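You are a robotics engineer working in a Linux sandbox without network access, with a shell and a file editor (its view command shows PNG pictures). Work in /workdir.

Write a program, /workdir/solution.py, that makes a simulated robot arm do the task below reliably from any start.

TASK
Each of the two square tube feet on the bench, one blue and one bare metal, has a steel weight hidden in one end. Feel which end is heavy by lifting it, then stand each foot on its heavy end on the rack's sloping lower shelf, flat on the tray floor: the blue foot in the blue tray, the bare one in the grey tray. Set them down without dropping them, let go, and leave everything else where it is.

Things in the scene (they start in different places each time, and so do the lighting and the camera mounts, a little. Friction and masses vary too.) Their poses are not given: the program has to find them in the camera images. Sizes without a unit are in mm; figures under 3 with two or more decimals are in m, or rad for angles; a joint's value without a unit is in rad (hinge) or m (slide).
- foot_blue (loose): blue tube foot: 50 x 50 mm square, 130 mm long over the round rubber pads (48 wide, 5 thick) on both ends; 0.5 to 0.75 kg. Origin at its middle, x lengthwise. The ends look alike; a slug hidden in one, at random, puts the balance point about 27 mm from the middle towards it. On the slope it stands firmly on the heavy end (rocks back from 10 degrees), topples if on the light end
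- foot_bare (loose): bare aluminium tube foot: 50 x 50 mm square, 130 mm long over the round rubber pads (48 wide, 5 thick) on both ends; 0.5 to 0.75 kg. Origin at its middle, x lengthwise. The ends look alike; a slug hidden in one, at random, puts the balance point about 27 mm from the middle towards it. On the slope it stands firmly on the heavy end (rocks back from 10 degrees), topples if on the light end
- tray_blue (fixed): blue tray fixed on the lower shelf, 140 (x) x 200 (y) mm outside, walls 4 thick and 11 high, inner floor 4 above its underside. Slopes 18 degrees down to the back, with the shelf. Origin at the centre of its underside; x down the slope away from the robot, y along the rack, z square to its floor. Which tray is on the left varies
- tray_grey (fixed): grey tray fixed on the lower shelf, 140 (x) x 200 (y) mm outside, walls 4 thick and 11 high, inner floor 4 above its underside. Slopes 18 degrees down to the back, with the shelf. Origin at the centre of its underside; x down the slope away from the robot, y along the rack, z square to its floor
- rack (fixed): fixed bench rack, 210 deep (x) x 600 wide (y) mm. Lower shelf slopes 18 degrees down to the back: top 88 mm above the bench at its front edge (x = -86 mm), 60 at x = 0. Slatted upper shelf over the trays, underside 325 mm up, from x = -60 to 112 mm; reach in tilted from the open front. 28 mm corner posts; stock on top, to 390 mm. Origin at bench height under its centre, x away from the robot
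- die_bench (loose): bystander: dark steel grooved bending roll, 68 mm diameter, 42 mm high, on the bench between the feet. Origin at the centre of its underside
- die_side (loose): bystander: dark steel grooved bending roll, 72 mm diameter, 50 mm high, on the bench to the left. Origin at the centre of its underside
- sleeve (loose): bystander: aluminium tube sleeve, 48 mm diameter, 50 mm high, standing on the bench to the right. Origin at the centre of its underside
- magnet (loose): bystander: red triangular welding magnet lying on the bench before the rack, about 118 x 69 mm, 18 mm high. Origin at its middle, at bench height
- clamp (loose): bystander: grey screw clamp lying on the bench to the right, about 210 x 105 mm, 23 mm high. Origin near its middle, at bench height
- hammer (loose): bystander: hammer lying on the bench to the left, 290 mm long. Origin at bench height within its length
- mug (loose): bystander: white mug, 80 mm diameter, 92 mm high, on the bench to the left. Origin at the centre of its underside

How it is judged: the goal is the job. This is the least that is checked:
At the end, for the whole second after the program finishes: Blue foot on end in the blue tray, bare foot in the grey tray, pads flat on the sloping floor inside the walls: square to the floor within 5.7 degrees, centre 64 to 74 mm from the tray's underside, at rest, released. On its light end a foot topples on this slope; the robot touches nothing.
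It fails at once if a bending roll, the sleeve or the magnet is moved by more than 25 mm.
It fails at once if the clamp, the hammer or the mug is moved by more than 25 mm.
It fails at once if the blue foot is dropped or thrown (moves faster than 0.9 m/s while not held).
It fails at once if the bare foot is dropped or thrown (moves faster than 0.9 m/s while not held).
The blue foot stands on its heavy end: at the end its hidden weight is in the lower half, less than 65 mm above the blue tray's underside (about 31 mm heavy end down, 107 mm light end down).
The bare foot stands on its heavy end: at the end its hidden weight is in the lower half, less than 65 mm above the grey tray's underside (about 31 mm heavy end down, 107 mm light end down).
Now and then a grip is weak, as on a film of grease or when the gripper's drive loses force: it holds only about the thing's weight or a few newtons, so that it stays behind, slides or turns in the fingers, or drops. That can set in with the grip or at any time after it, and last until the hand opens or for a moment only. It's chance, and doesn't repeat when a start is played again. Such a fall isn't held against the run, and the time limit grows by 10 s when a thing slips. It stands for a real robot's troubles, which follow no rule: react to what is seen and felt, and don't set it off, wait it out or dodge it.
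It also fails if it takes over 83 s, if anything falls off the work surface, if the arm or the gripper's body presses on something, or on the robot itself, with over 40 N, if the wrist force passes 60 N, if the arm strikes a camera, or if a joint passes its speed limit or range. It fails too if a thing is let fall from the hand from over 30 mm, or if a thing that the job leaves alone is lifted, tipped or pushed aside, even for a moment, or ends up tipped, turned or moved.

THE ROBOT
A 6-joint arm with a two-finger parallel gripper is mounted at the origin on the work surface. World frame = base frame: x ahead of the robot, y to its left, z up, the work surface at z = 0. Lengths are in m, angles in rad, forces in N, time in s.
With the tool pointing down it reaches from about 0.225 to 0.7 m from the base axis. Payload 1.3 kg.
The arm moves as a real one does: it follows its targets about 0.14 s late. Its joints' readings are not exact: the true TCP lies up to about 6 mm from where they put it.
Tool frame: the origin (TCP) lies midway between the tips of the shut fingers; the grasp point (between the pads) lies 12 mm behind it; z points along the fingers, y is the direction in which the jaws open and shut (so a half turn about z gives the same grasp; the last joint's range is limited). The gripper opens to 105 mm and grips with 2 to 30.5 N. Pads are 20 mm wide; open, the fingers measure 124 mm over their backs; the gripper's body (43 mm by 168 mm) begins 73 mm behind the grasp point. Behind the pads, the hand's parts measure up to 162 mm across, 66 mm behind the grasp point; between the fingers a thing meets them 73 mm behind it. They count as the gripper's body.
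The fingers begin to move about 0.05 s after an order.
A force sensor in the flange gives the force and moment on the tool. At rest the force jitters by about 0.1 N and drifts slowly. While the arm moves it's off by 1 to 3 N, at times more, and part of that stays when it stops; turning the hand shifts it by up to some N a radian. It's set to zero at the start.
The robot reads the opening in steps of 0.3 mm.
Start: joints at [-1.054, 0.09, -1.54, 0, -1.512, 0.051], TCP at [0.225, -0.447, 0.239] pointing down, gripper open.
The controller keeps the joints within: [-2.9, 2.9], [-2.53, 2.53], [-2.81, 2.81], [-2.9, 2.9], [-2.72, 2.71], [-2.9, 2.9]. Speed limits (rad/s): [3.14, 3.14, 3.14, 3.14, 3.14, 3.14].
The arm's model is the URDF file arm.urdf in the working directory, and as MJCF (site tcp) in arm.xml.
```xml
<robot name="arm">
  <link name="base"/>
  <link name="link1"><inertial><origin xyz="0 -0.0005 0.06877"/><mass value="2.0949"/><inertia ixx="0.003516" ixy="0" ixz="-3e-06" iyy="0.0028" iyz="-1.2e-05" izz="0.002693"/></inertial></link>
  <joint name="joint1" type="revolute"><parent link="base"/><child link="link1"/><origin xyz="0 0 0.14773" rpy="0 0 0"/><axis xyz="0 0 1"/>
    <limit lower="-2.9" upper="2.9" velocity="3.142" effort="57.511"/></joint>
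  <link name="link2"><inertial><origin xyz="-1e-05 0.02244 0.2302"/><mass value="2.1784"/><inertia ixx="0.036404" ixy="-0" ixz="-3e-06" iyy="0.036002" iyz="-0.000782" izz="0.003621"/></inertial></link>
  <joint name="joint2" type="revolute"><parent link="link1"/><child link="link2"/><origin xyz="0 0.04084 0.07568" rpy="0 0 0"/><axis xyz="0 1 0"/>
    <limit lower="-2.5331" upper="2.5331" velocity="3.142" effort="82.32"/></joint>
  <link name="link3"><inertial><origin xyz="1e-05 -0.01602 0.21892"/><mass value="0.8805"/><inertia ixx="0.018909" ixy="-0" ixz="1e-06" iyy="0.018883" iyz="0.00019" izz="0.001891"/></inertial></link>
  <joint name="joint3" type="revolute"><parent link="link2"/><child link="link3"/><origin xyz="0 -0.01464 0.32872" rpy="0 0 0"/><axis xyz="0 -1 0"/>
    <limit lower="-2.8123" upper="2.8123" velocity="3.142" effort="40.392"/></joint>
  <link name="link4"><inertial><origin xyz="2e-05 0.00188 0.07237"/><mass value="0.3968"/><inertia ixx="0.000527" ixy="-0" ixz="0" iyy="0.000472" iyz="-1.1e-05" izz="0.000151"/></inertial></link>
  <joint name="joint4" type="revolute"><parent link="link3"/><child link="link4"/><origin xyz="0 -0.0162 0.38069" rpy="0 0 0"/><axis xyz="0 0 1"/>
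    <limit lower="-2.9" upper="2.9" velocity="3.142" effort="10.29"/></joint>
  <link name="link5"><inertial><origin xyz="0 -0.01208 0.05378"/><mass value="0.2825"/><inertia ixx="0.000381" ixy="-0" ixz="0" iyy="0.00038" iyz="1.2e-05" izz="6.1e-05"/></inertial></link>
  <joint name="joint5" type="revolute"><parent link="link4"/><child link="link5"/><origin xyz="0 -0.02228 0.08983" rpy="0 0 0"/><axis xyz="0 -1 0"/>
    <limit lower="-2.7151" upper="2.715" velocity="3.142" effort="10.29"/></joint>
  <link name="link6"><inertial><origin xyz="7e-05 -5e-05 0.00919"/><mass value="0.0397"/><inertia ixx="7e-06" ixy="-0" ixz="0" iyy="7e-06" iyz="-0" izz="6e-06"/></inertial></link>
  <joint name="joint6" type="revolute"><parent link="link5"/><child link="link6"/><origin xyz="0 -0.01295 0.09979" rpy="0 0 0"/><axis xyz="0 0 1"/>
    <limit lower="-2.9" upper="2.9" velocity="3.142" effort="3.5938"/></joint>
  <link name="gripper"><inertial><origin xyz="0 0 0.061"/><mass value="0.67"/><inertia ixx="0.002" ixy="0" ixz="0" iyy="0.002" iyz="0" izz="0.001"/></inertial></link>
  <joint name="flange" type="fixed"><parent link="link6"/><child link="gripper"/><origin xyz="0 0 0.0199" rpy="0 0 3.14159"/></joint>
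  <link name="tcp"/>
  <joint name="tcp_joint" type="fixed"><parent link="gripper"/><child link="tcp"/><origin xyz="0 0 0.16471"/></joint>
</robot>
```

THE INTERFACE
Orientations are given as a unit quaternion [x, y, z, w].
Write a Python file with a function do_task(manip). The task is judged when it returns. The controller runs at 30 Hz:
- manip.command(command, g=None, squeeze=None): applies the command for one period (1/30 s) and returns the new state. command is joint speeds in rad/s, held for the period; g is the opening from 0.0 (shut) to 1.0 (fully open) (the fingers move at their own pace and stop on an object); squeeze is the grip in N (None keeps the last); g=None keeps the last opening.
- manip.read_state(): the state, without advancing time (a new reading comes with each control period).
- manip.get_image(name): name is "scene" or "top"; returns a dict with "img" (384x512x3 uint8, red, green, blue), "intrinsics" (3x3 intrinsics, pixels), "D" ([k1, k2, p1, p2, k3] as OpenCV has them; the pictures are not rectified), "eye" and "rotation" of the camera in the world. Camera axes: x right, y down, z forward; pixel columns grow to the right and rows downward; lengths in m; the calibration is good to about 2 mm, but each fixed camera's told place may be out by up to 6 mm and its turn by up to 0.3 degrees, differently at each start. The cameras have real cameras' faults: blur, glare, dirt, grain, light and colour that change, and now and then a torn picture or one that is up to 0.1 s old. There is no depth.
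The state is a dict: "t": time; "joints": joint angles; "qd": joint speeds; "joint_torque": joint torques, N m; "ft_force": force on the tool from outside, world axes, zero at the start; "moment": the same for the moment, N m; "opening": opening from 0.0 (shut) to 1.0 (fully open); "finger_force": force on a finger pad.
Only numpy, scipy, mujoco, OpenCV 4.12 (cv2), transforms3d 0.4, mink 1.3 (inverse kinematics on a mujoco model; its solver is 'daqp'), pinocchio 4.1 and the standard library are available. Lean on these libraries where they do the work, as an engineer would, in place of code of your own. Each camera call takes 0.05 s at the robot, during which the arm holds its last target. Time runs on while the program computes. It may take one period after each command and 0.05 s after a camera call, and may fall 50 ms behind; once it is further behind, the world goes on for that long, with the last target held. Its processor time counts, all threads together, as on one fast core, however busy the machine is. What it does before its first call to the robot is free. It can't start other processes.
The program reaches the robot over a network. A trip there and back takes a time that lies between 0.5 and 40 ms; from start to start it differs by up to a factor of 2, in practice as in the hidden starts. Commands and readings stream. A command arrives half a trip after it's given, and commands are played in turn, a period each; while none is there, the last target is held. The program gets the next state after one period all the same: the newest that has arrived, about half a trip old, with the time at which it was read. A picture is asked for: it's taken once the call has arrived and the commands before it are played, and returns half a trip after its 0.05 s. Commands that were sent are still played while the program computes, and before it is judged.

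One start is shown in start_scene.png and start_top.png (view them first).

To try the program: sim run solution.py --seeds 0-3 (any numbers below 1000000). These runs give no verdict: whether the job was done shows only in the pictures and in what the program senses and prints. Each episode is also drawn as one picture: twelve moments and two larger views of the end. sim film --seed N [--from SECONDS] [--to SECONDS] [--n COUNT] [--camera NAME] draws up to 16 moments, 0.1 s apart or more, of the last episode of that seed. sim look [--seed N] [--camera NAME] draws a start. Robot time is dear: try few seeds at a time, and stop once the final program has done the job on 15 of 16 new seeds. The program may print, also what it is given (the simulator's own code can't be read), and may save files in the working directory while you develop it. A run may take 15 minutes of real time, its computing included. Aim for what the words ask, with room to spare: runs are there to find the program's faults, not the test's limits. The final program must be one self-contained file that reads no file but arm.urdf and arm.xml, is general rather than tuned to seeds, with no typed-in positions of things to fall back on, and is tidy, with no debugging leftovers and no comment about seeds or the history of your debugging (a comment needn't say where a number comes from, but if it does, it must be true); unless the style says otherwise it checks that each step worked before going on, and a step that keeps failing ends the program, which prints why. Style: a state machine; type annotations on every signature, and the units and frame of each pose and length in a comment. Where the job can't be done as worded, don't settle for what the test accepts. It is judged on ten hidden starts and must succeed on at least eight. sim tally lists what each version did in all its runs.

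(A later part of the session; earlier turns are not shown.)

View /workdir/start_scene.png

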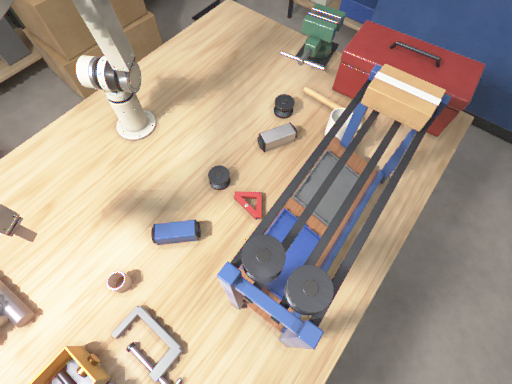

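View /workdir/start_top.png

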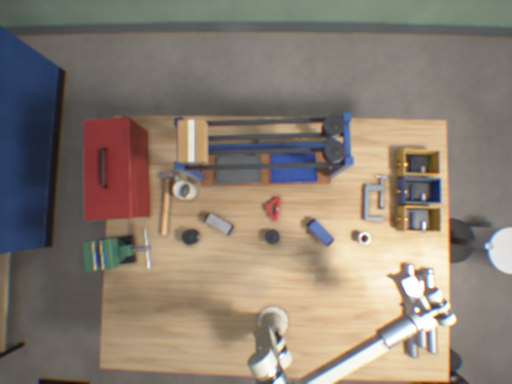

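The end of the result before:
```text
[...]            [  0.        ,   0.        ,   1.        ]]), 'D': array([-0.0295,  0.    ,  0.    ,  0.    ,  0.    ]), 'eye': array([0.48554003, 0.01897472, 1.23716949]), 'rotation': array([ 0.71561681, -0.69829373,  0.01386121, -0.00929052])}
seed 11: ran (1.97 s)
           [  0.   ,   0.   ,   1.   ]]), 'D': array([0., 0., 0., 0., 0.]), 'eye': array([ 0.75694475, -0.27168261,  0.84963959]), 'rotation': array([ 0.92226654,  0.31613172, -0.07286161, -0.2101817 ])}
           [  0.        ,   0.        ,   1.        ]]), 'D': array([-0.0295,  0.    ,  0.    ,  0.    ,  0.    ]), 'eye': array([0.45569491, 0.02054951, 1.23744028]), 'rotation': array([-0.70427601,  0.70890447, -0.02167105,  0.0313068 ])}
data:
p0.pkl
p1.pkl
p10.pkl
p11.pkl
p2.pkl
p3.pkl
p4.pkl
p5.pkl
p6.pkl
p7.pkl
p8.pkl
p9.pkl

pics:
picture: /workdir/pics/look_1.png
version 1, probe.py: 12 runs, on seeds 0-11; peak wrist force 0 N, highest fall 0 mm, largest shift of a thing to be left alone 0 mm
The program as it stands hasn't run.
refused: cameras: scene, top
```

```bash
cd /workdir; cat > mont.py <<'E'
import pickle,cv2,numpy as np
for n in ('scene','top'):
    ims=[pickle.load(open(f'data/p{i}.pkl','rb'))[n][0]['img'] for i in range(12)]
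    m=np.vstack([np.hstack(ims[r*3:r*3+3]) for r in range(4)])
    cv2.imwrite(f'pics/m_{n}.png',m[...,::-1])
d=pickle.load(open('data/p0.pkl','rb'))
cv2.imwrite('pics/s0.png',cv2.resize(d['scene'][0]['img'][40:370,110:480,::-1],None,fx=4,fy=4,interpolation=cv2.INTER_CUBIC))
cv2.imwrite('pics/t0.png',cv2.resize(d['top'][0]['img'][95:270,150:400,::-1],None,fx=6,fy=6,interpolation=cv2.INTER_CUBIC))
E
python mont.py
```

View /workdir/pics/m_scene.png

View /workdir/pics/m_top.png

View /workdir/pics/s0.png

View /workdir/pics/t0.png

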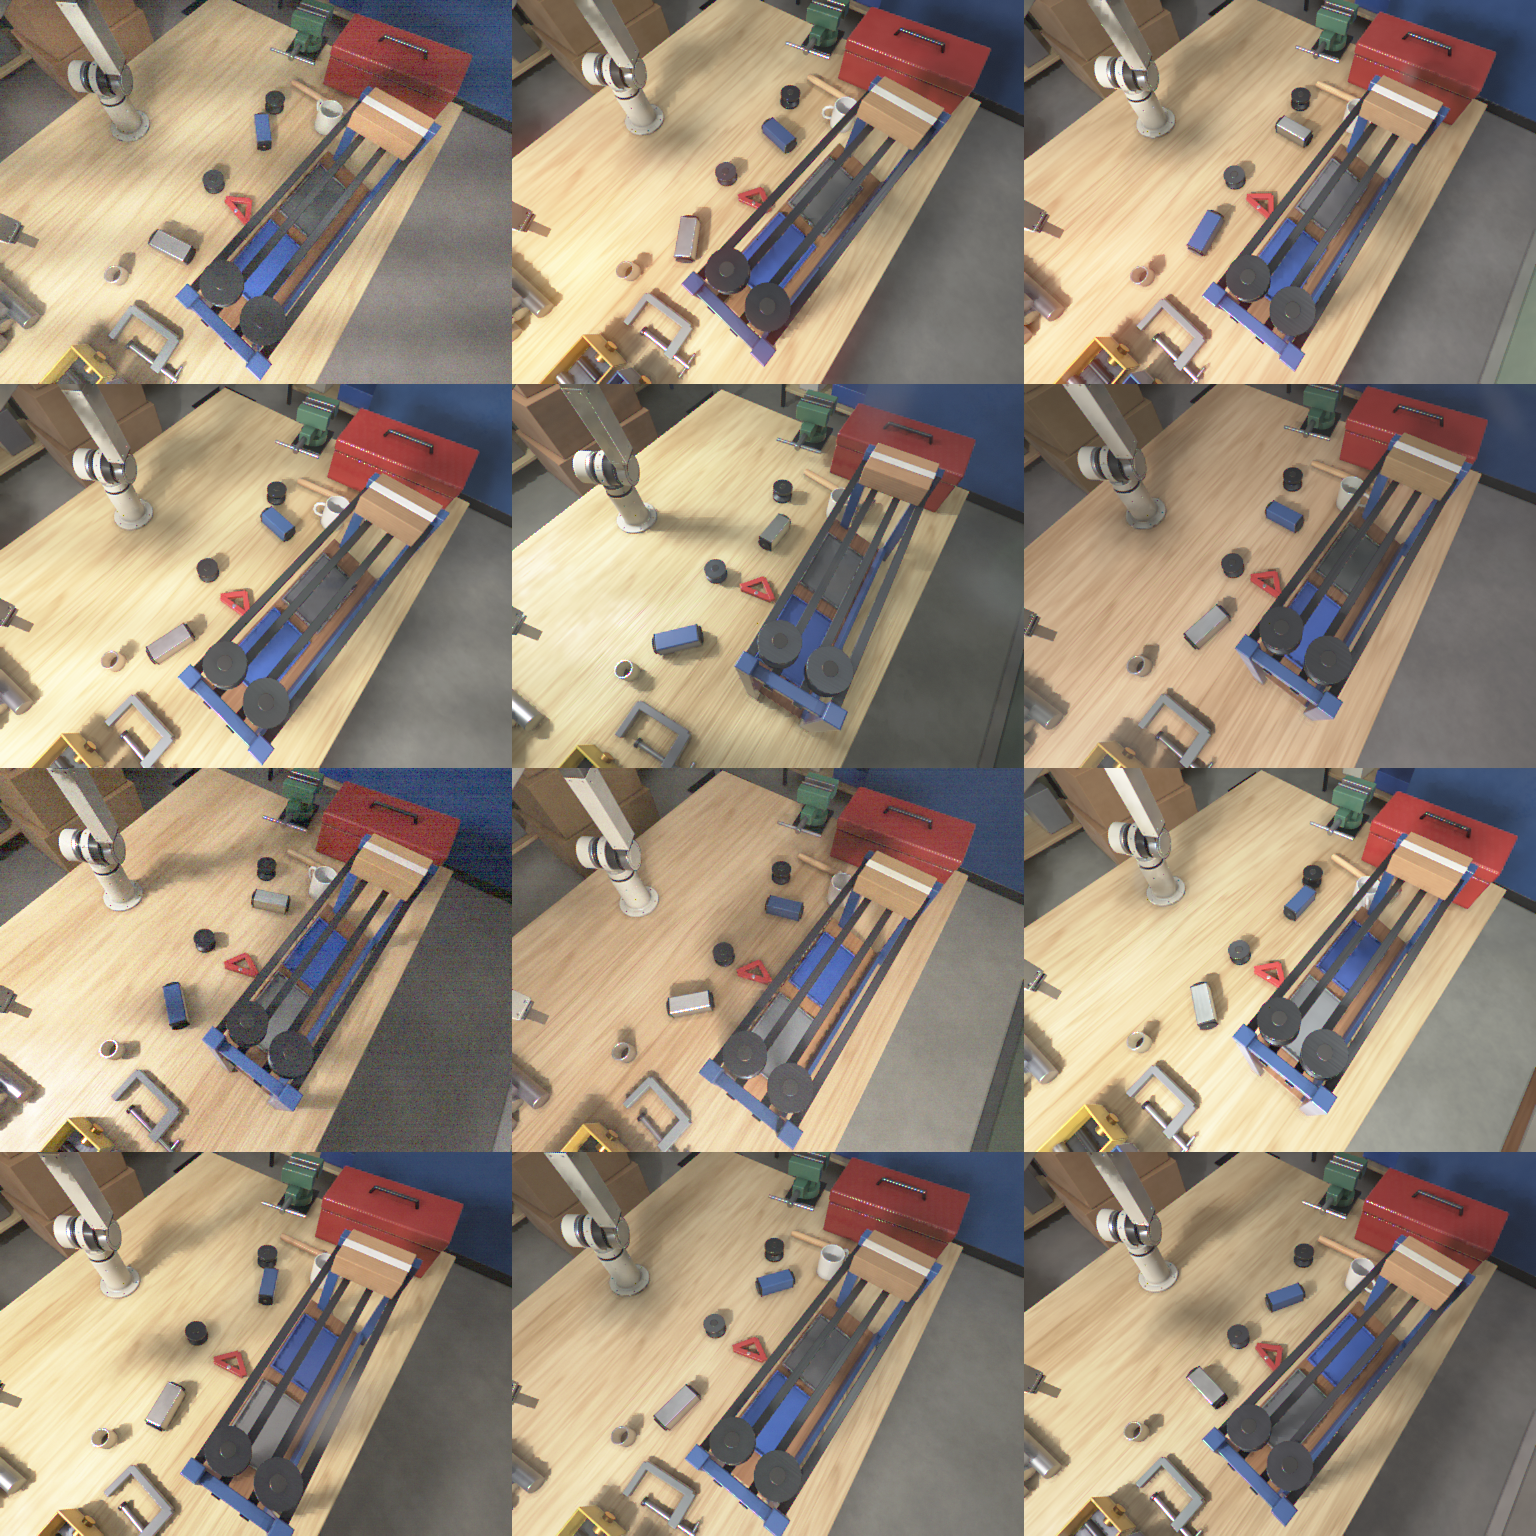

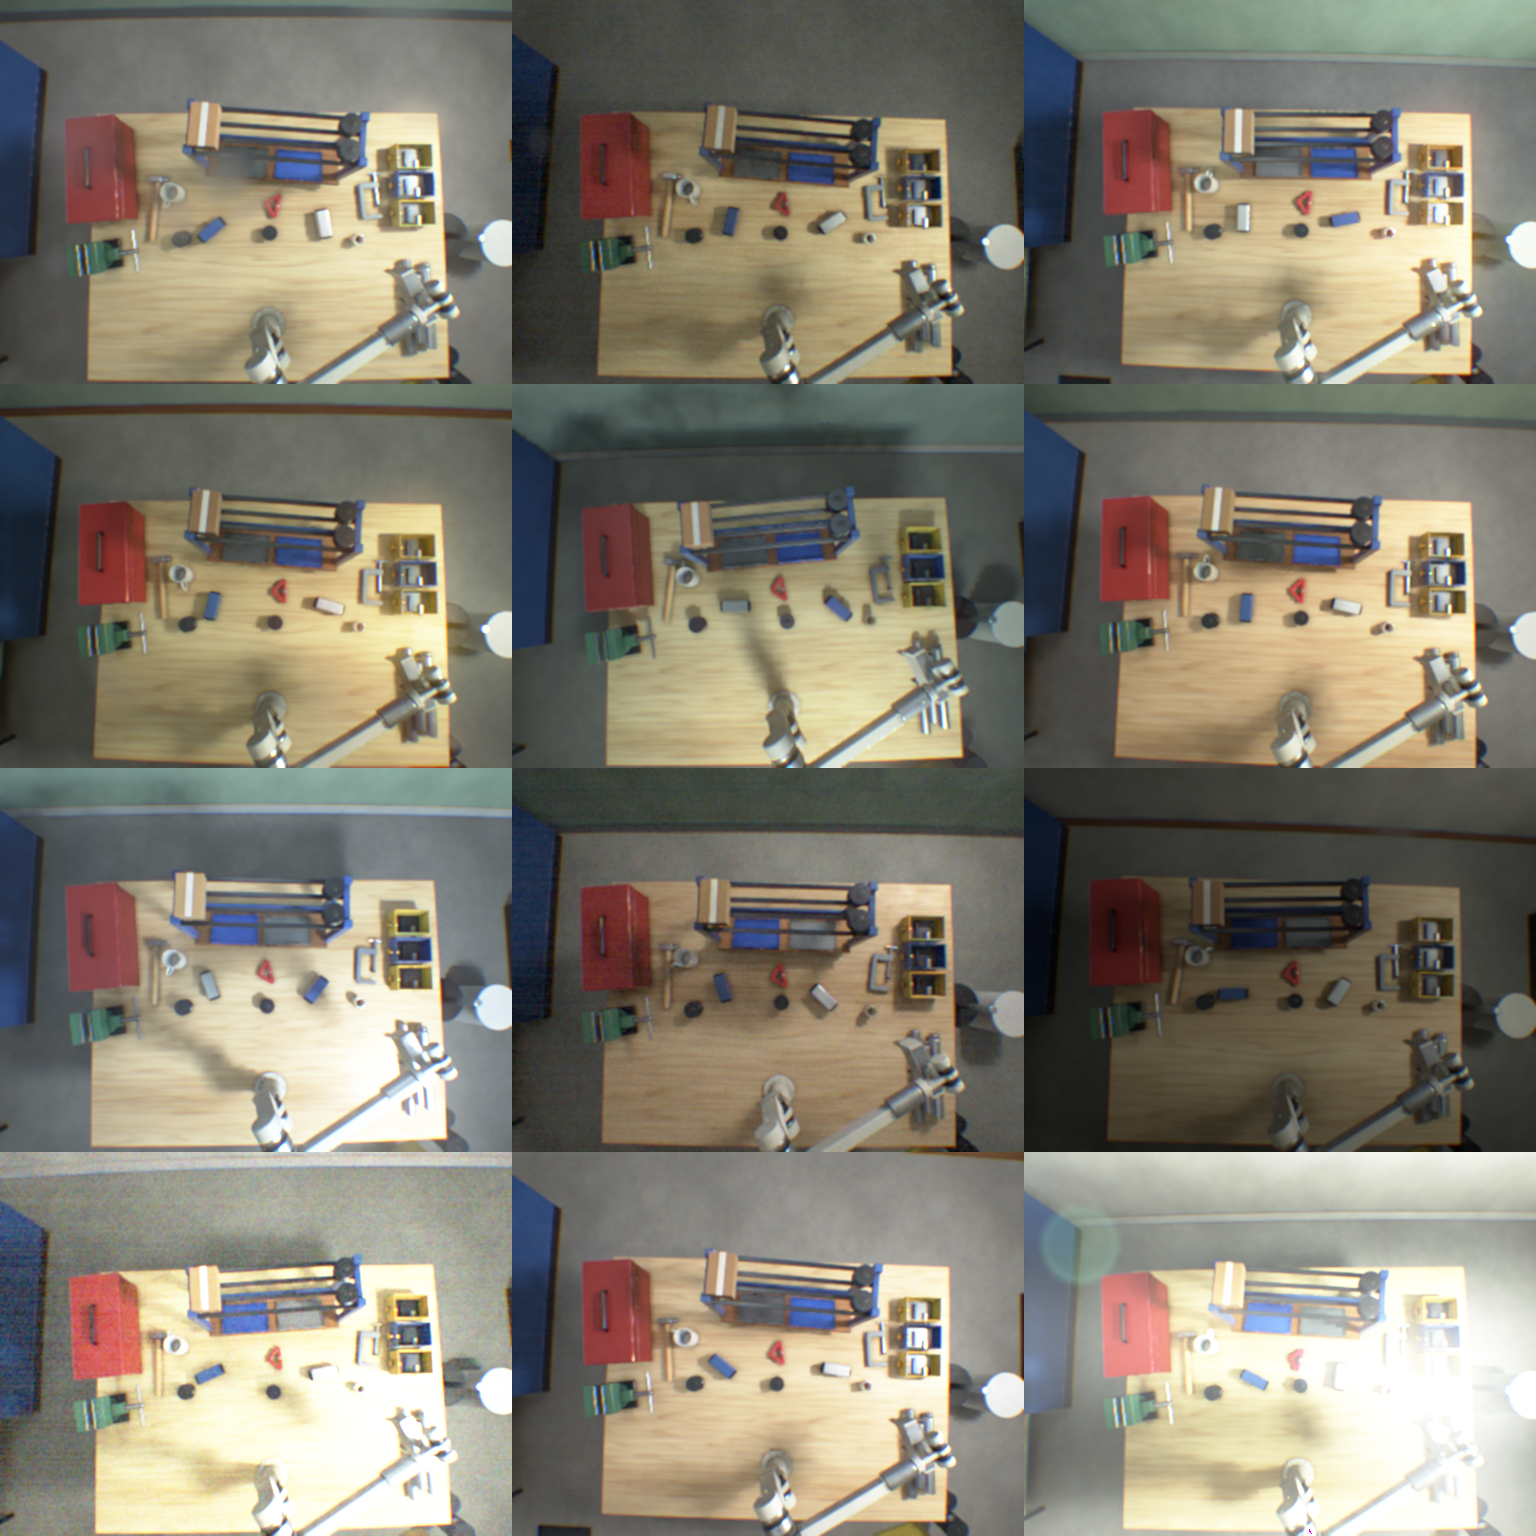

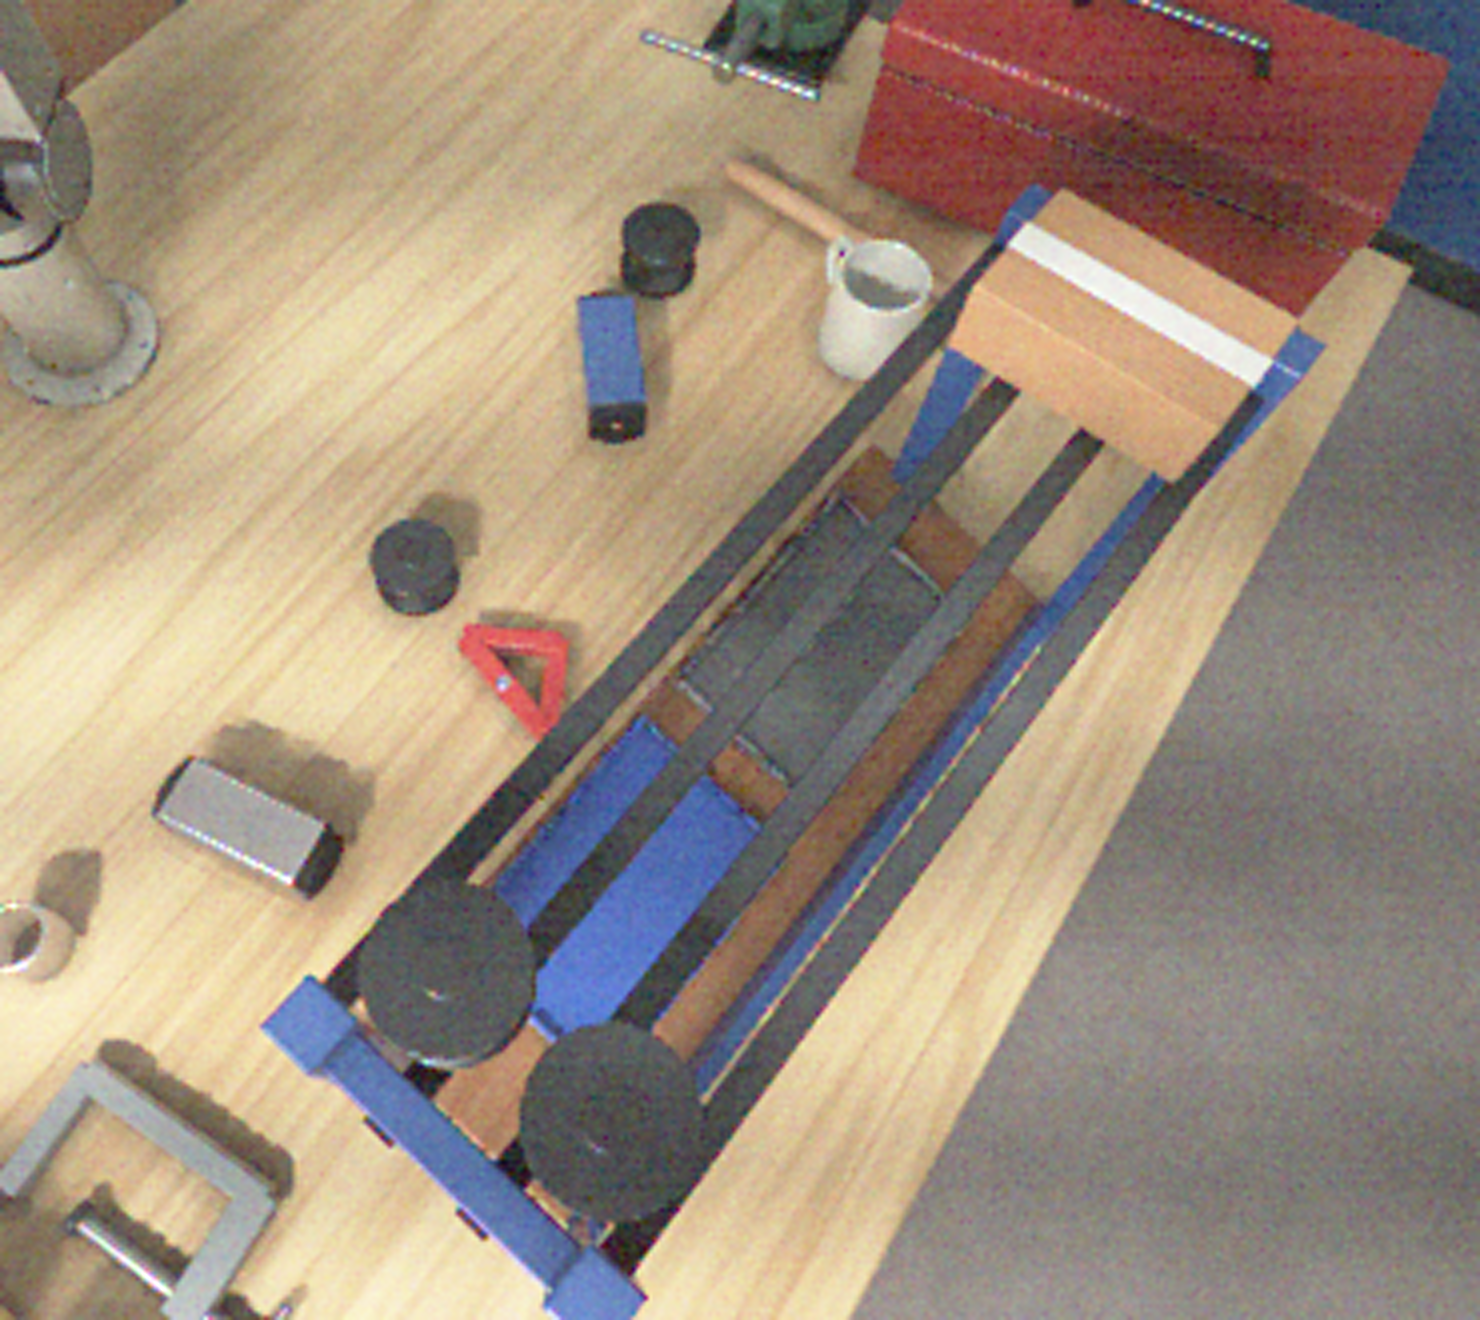

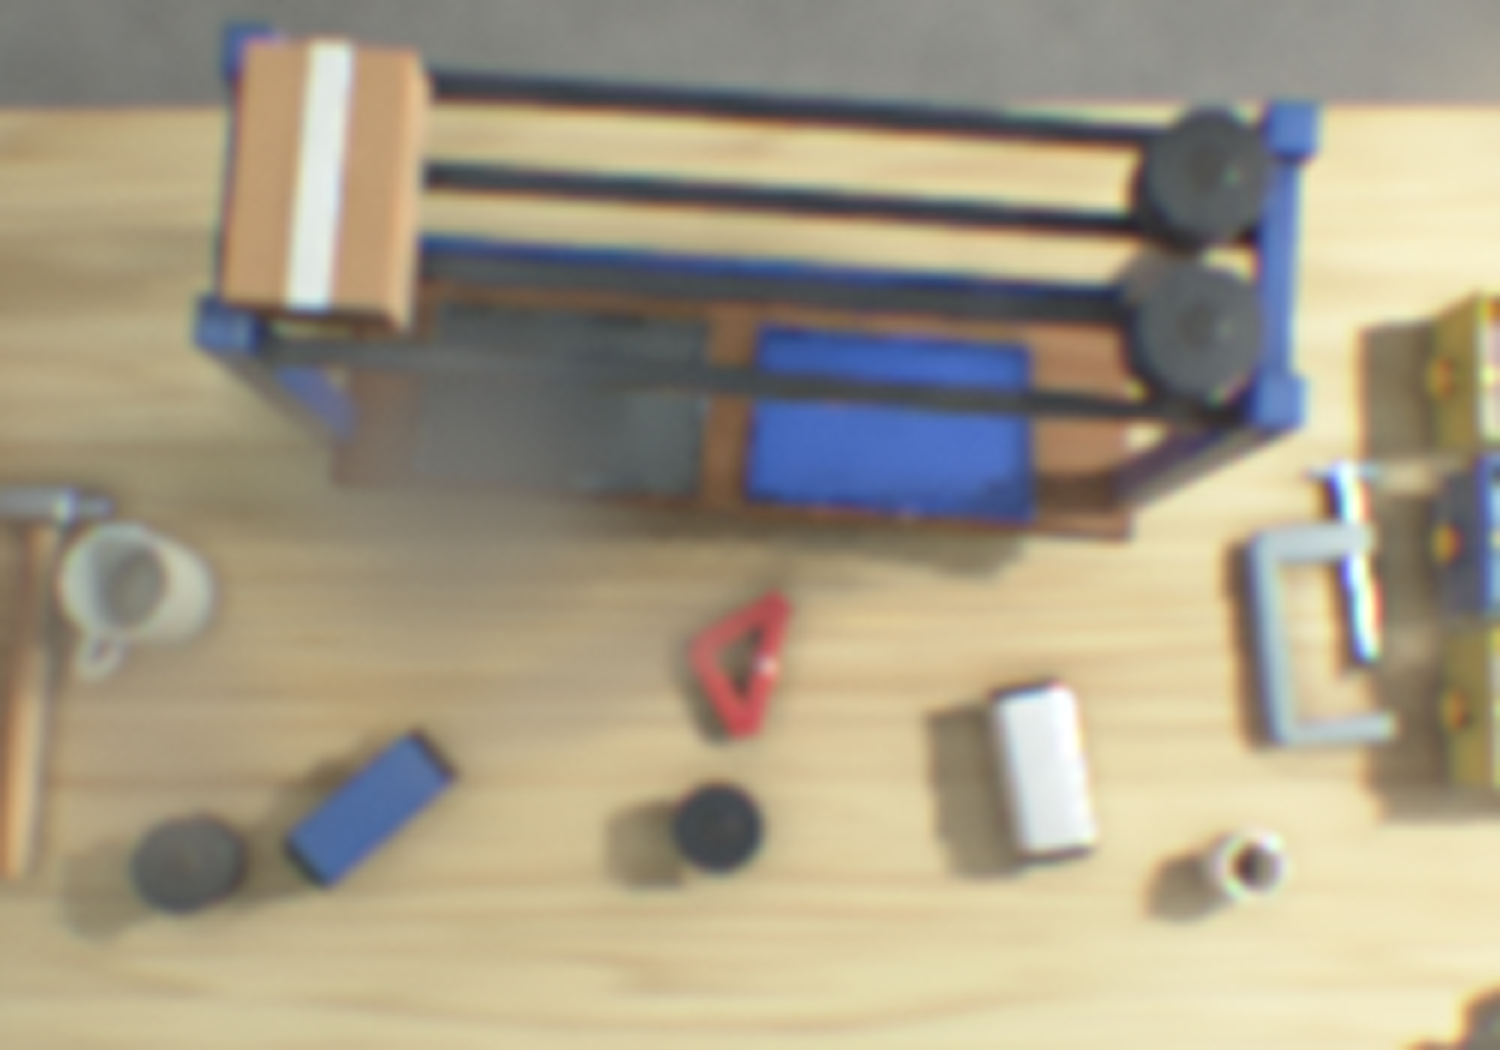

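```bash
cd /workdir; cat > util.py <<'E'
import pickle,cv2,numpy as np
from scipy.spatial.transform import Rotation as Rot
def load(i):
    d=pickle.load(open(f'data/p{i}.pkl','rb')); o={}
    for n in ('scene','top'):
        c=dict(d[n][0]); c['img']=np.median([f['img'] for f in d[n]],axis=0).astype(np.float32); o[n]=c
    return o
def proj(c,P):
    p=(P-c['eye'])@Rot.from_quat(c['rotation']).as_matrix()
    xy=p[...,:2]/p[...,2:]; xy=xy*(1+c['D'][0]*(xy**2).sum(-1,keepdims=True))
    K=c['intrinsics']; return xy*[K[0,0],K[1,1]]+K[:2,2]
def rect(c,xr,yr,zf,res=0.001):
    X,Y=np.meshgrid(np.arange(xr[1],xr[0],-res),np.arange(yr[1],yr[0],-res),indexing='ij')
    uv=proj(c,np.stack([X,Y,zf(X,Y)],-1)).astype(np.float32)
    return cv2.remap(c['img'],uv[...,0],uv[...,1],cv2.INTER_CUBIC).clip(0,255).astype(np.uint8)
E
cat > m2.py <<'E'
from util import *
rows=[]
for i in range(12):
    o=load(i); rows.append(np.hstack([rect(o[n],(0.28,0.52),(-0.45,0.45),lambda X,Y:X*0+0.05,0.001) for n in o]))
cv2.imwrite('pics/a.png',np.vstack(rows[:6])[...,::-1]);cv2.imwrite('pics/b.png',np.vstack(rows[6:])[...,::-1])
rows=[]
for i in (0,4,7,8):
    o=load(i); rows.append(np.hstack([rect(o[n],(0.52,0.88),(-0.45,0.45),lambda X,Y:X*0+0.337,0.001) for n in o]))
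cv2.imwrite('pics/c.png',np.vstack(rows)[...,::-1])
E
python m2.py
```

View /workdir/pics/a.png

View /workdir/pics/b.png

View /workdir/pics/c.png

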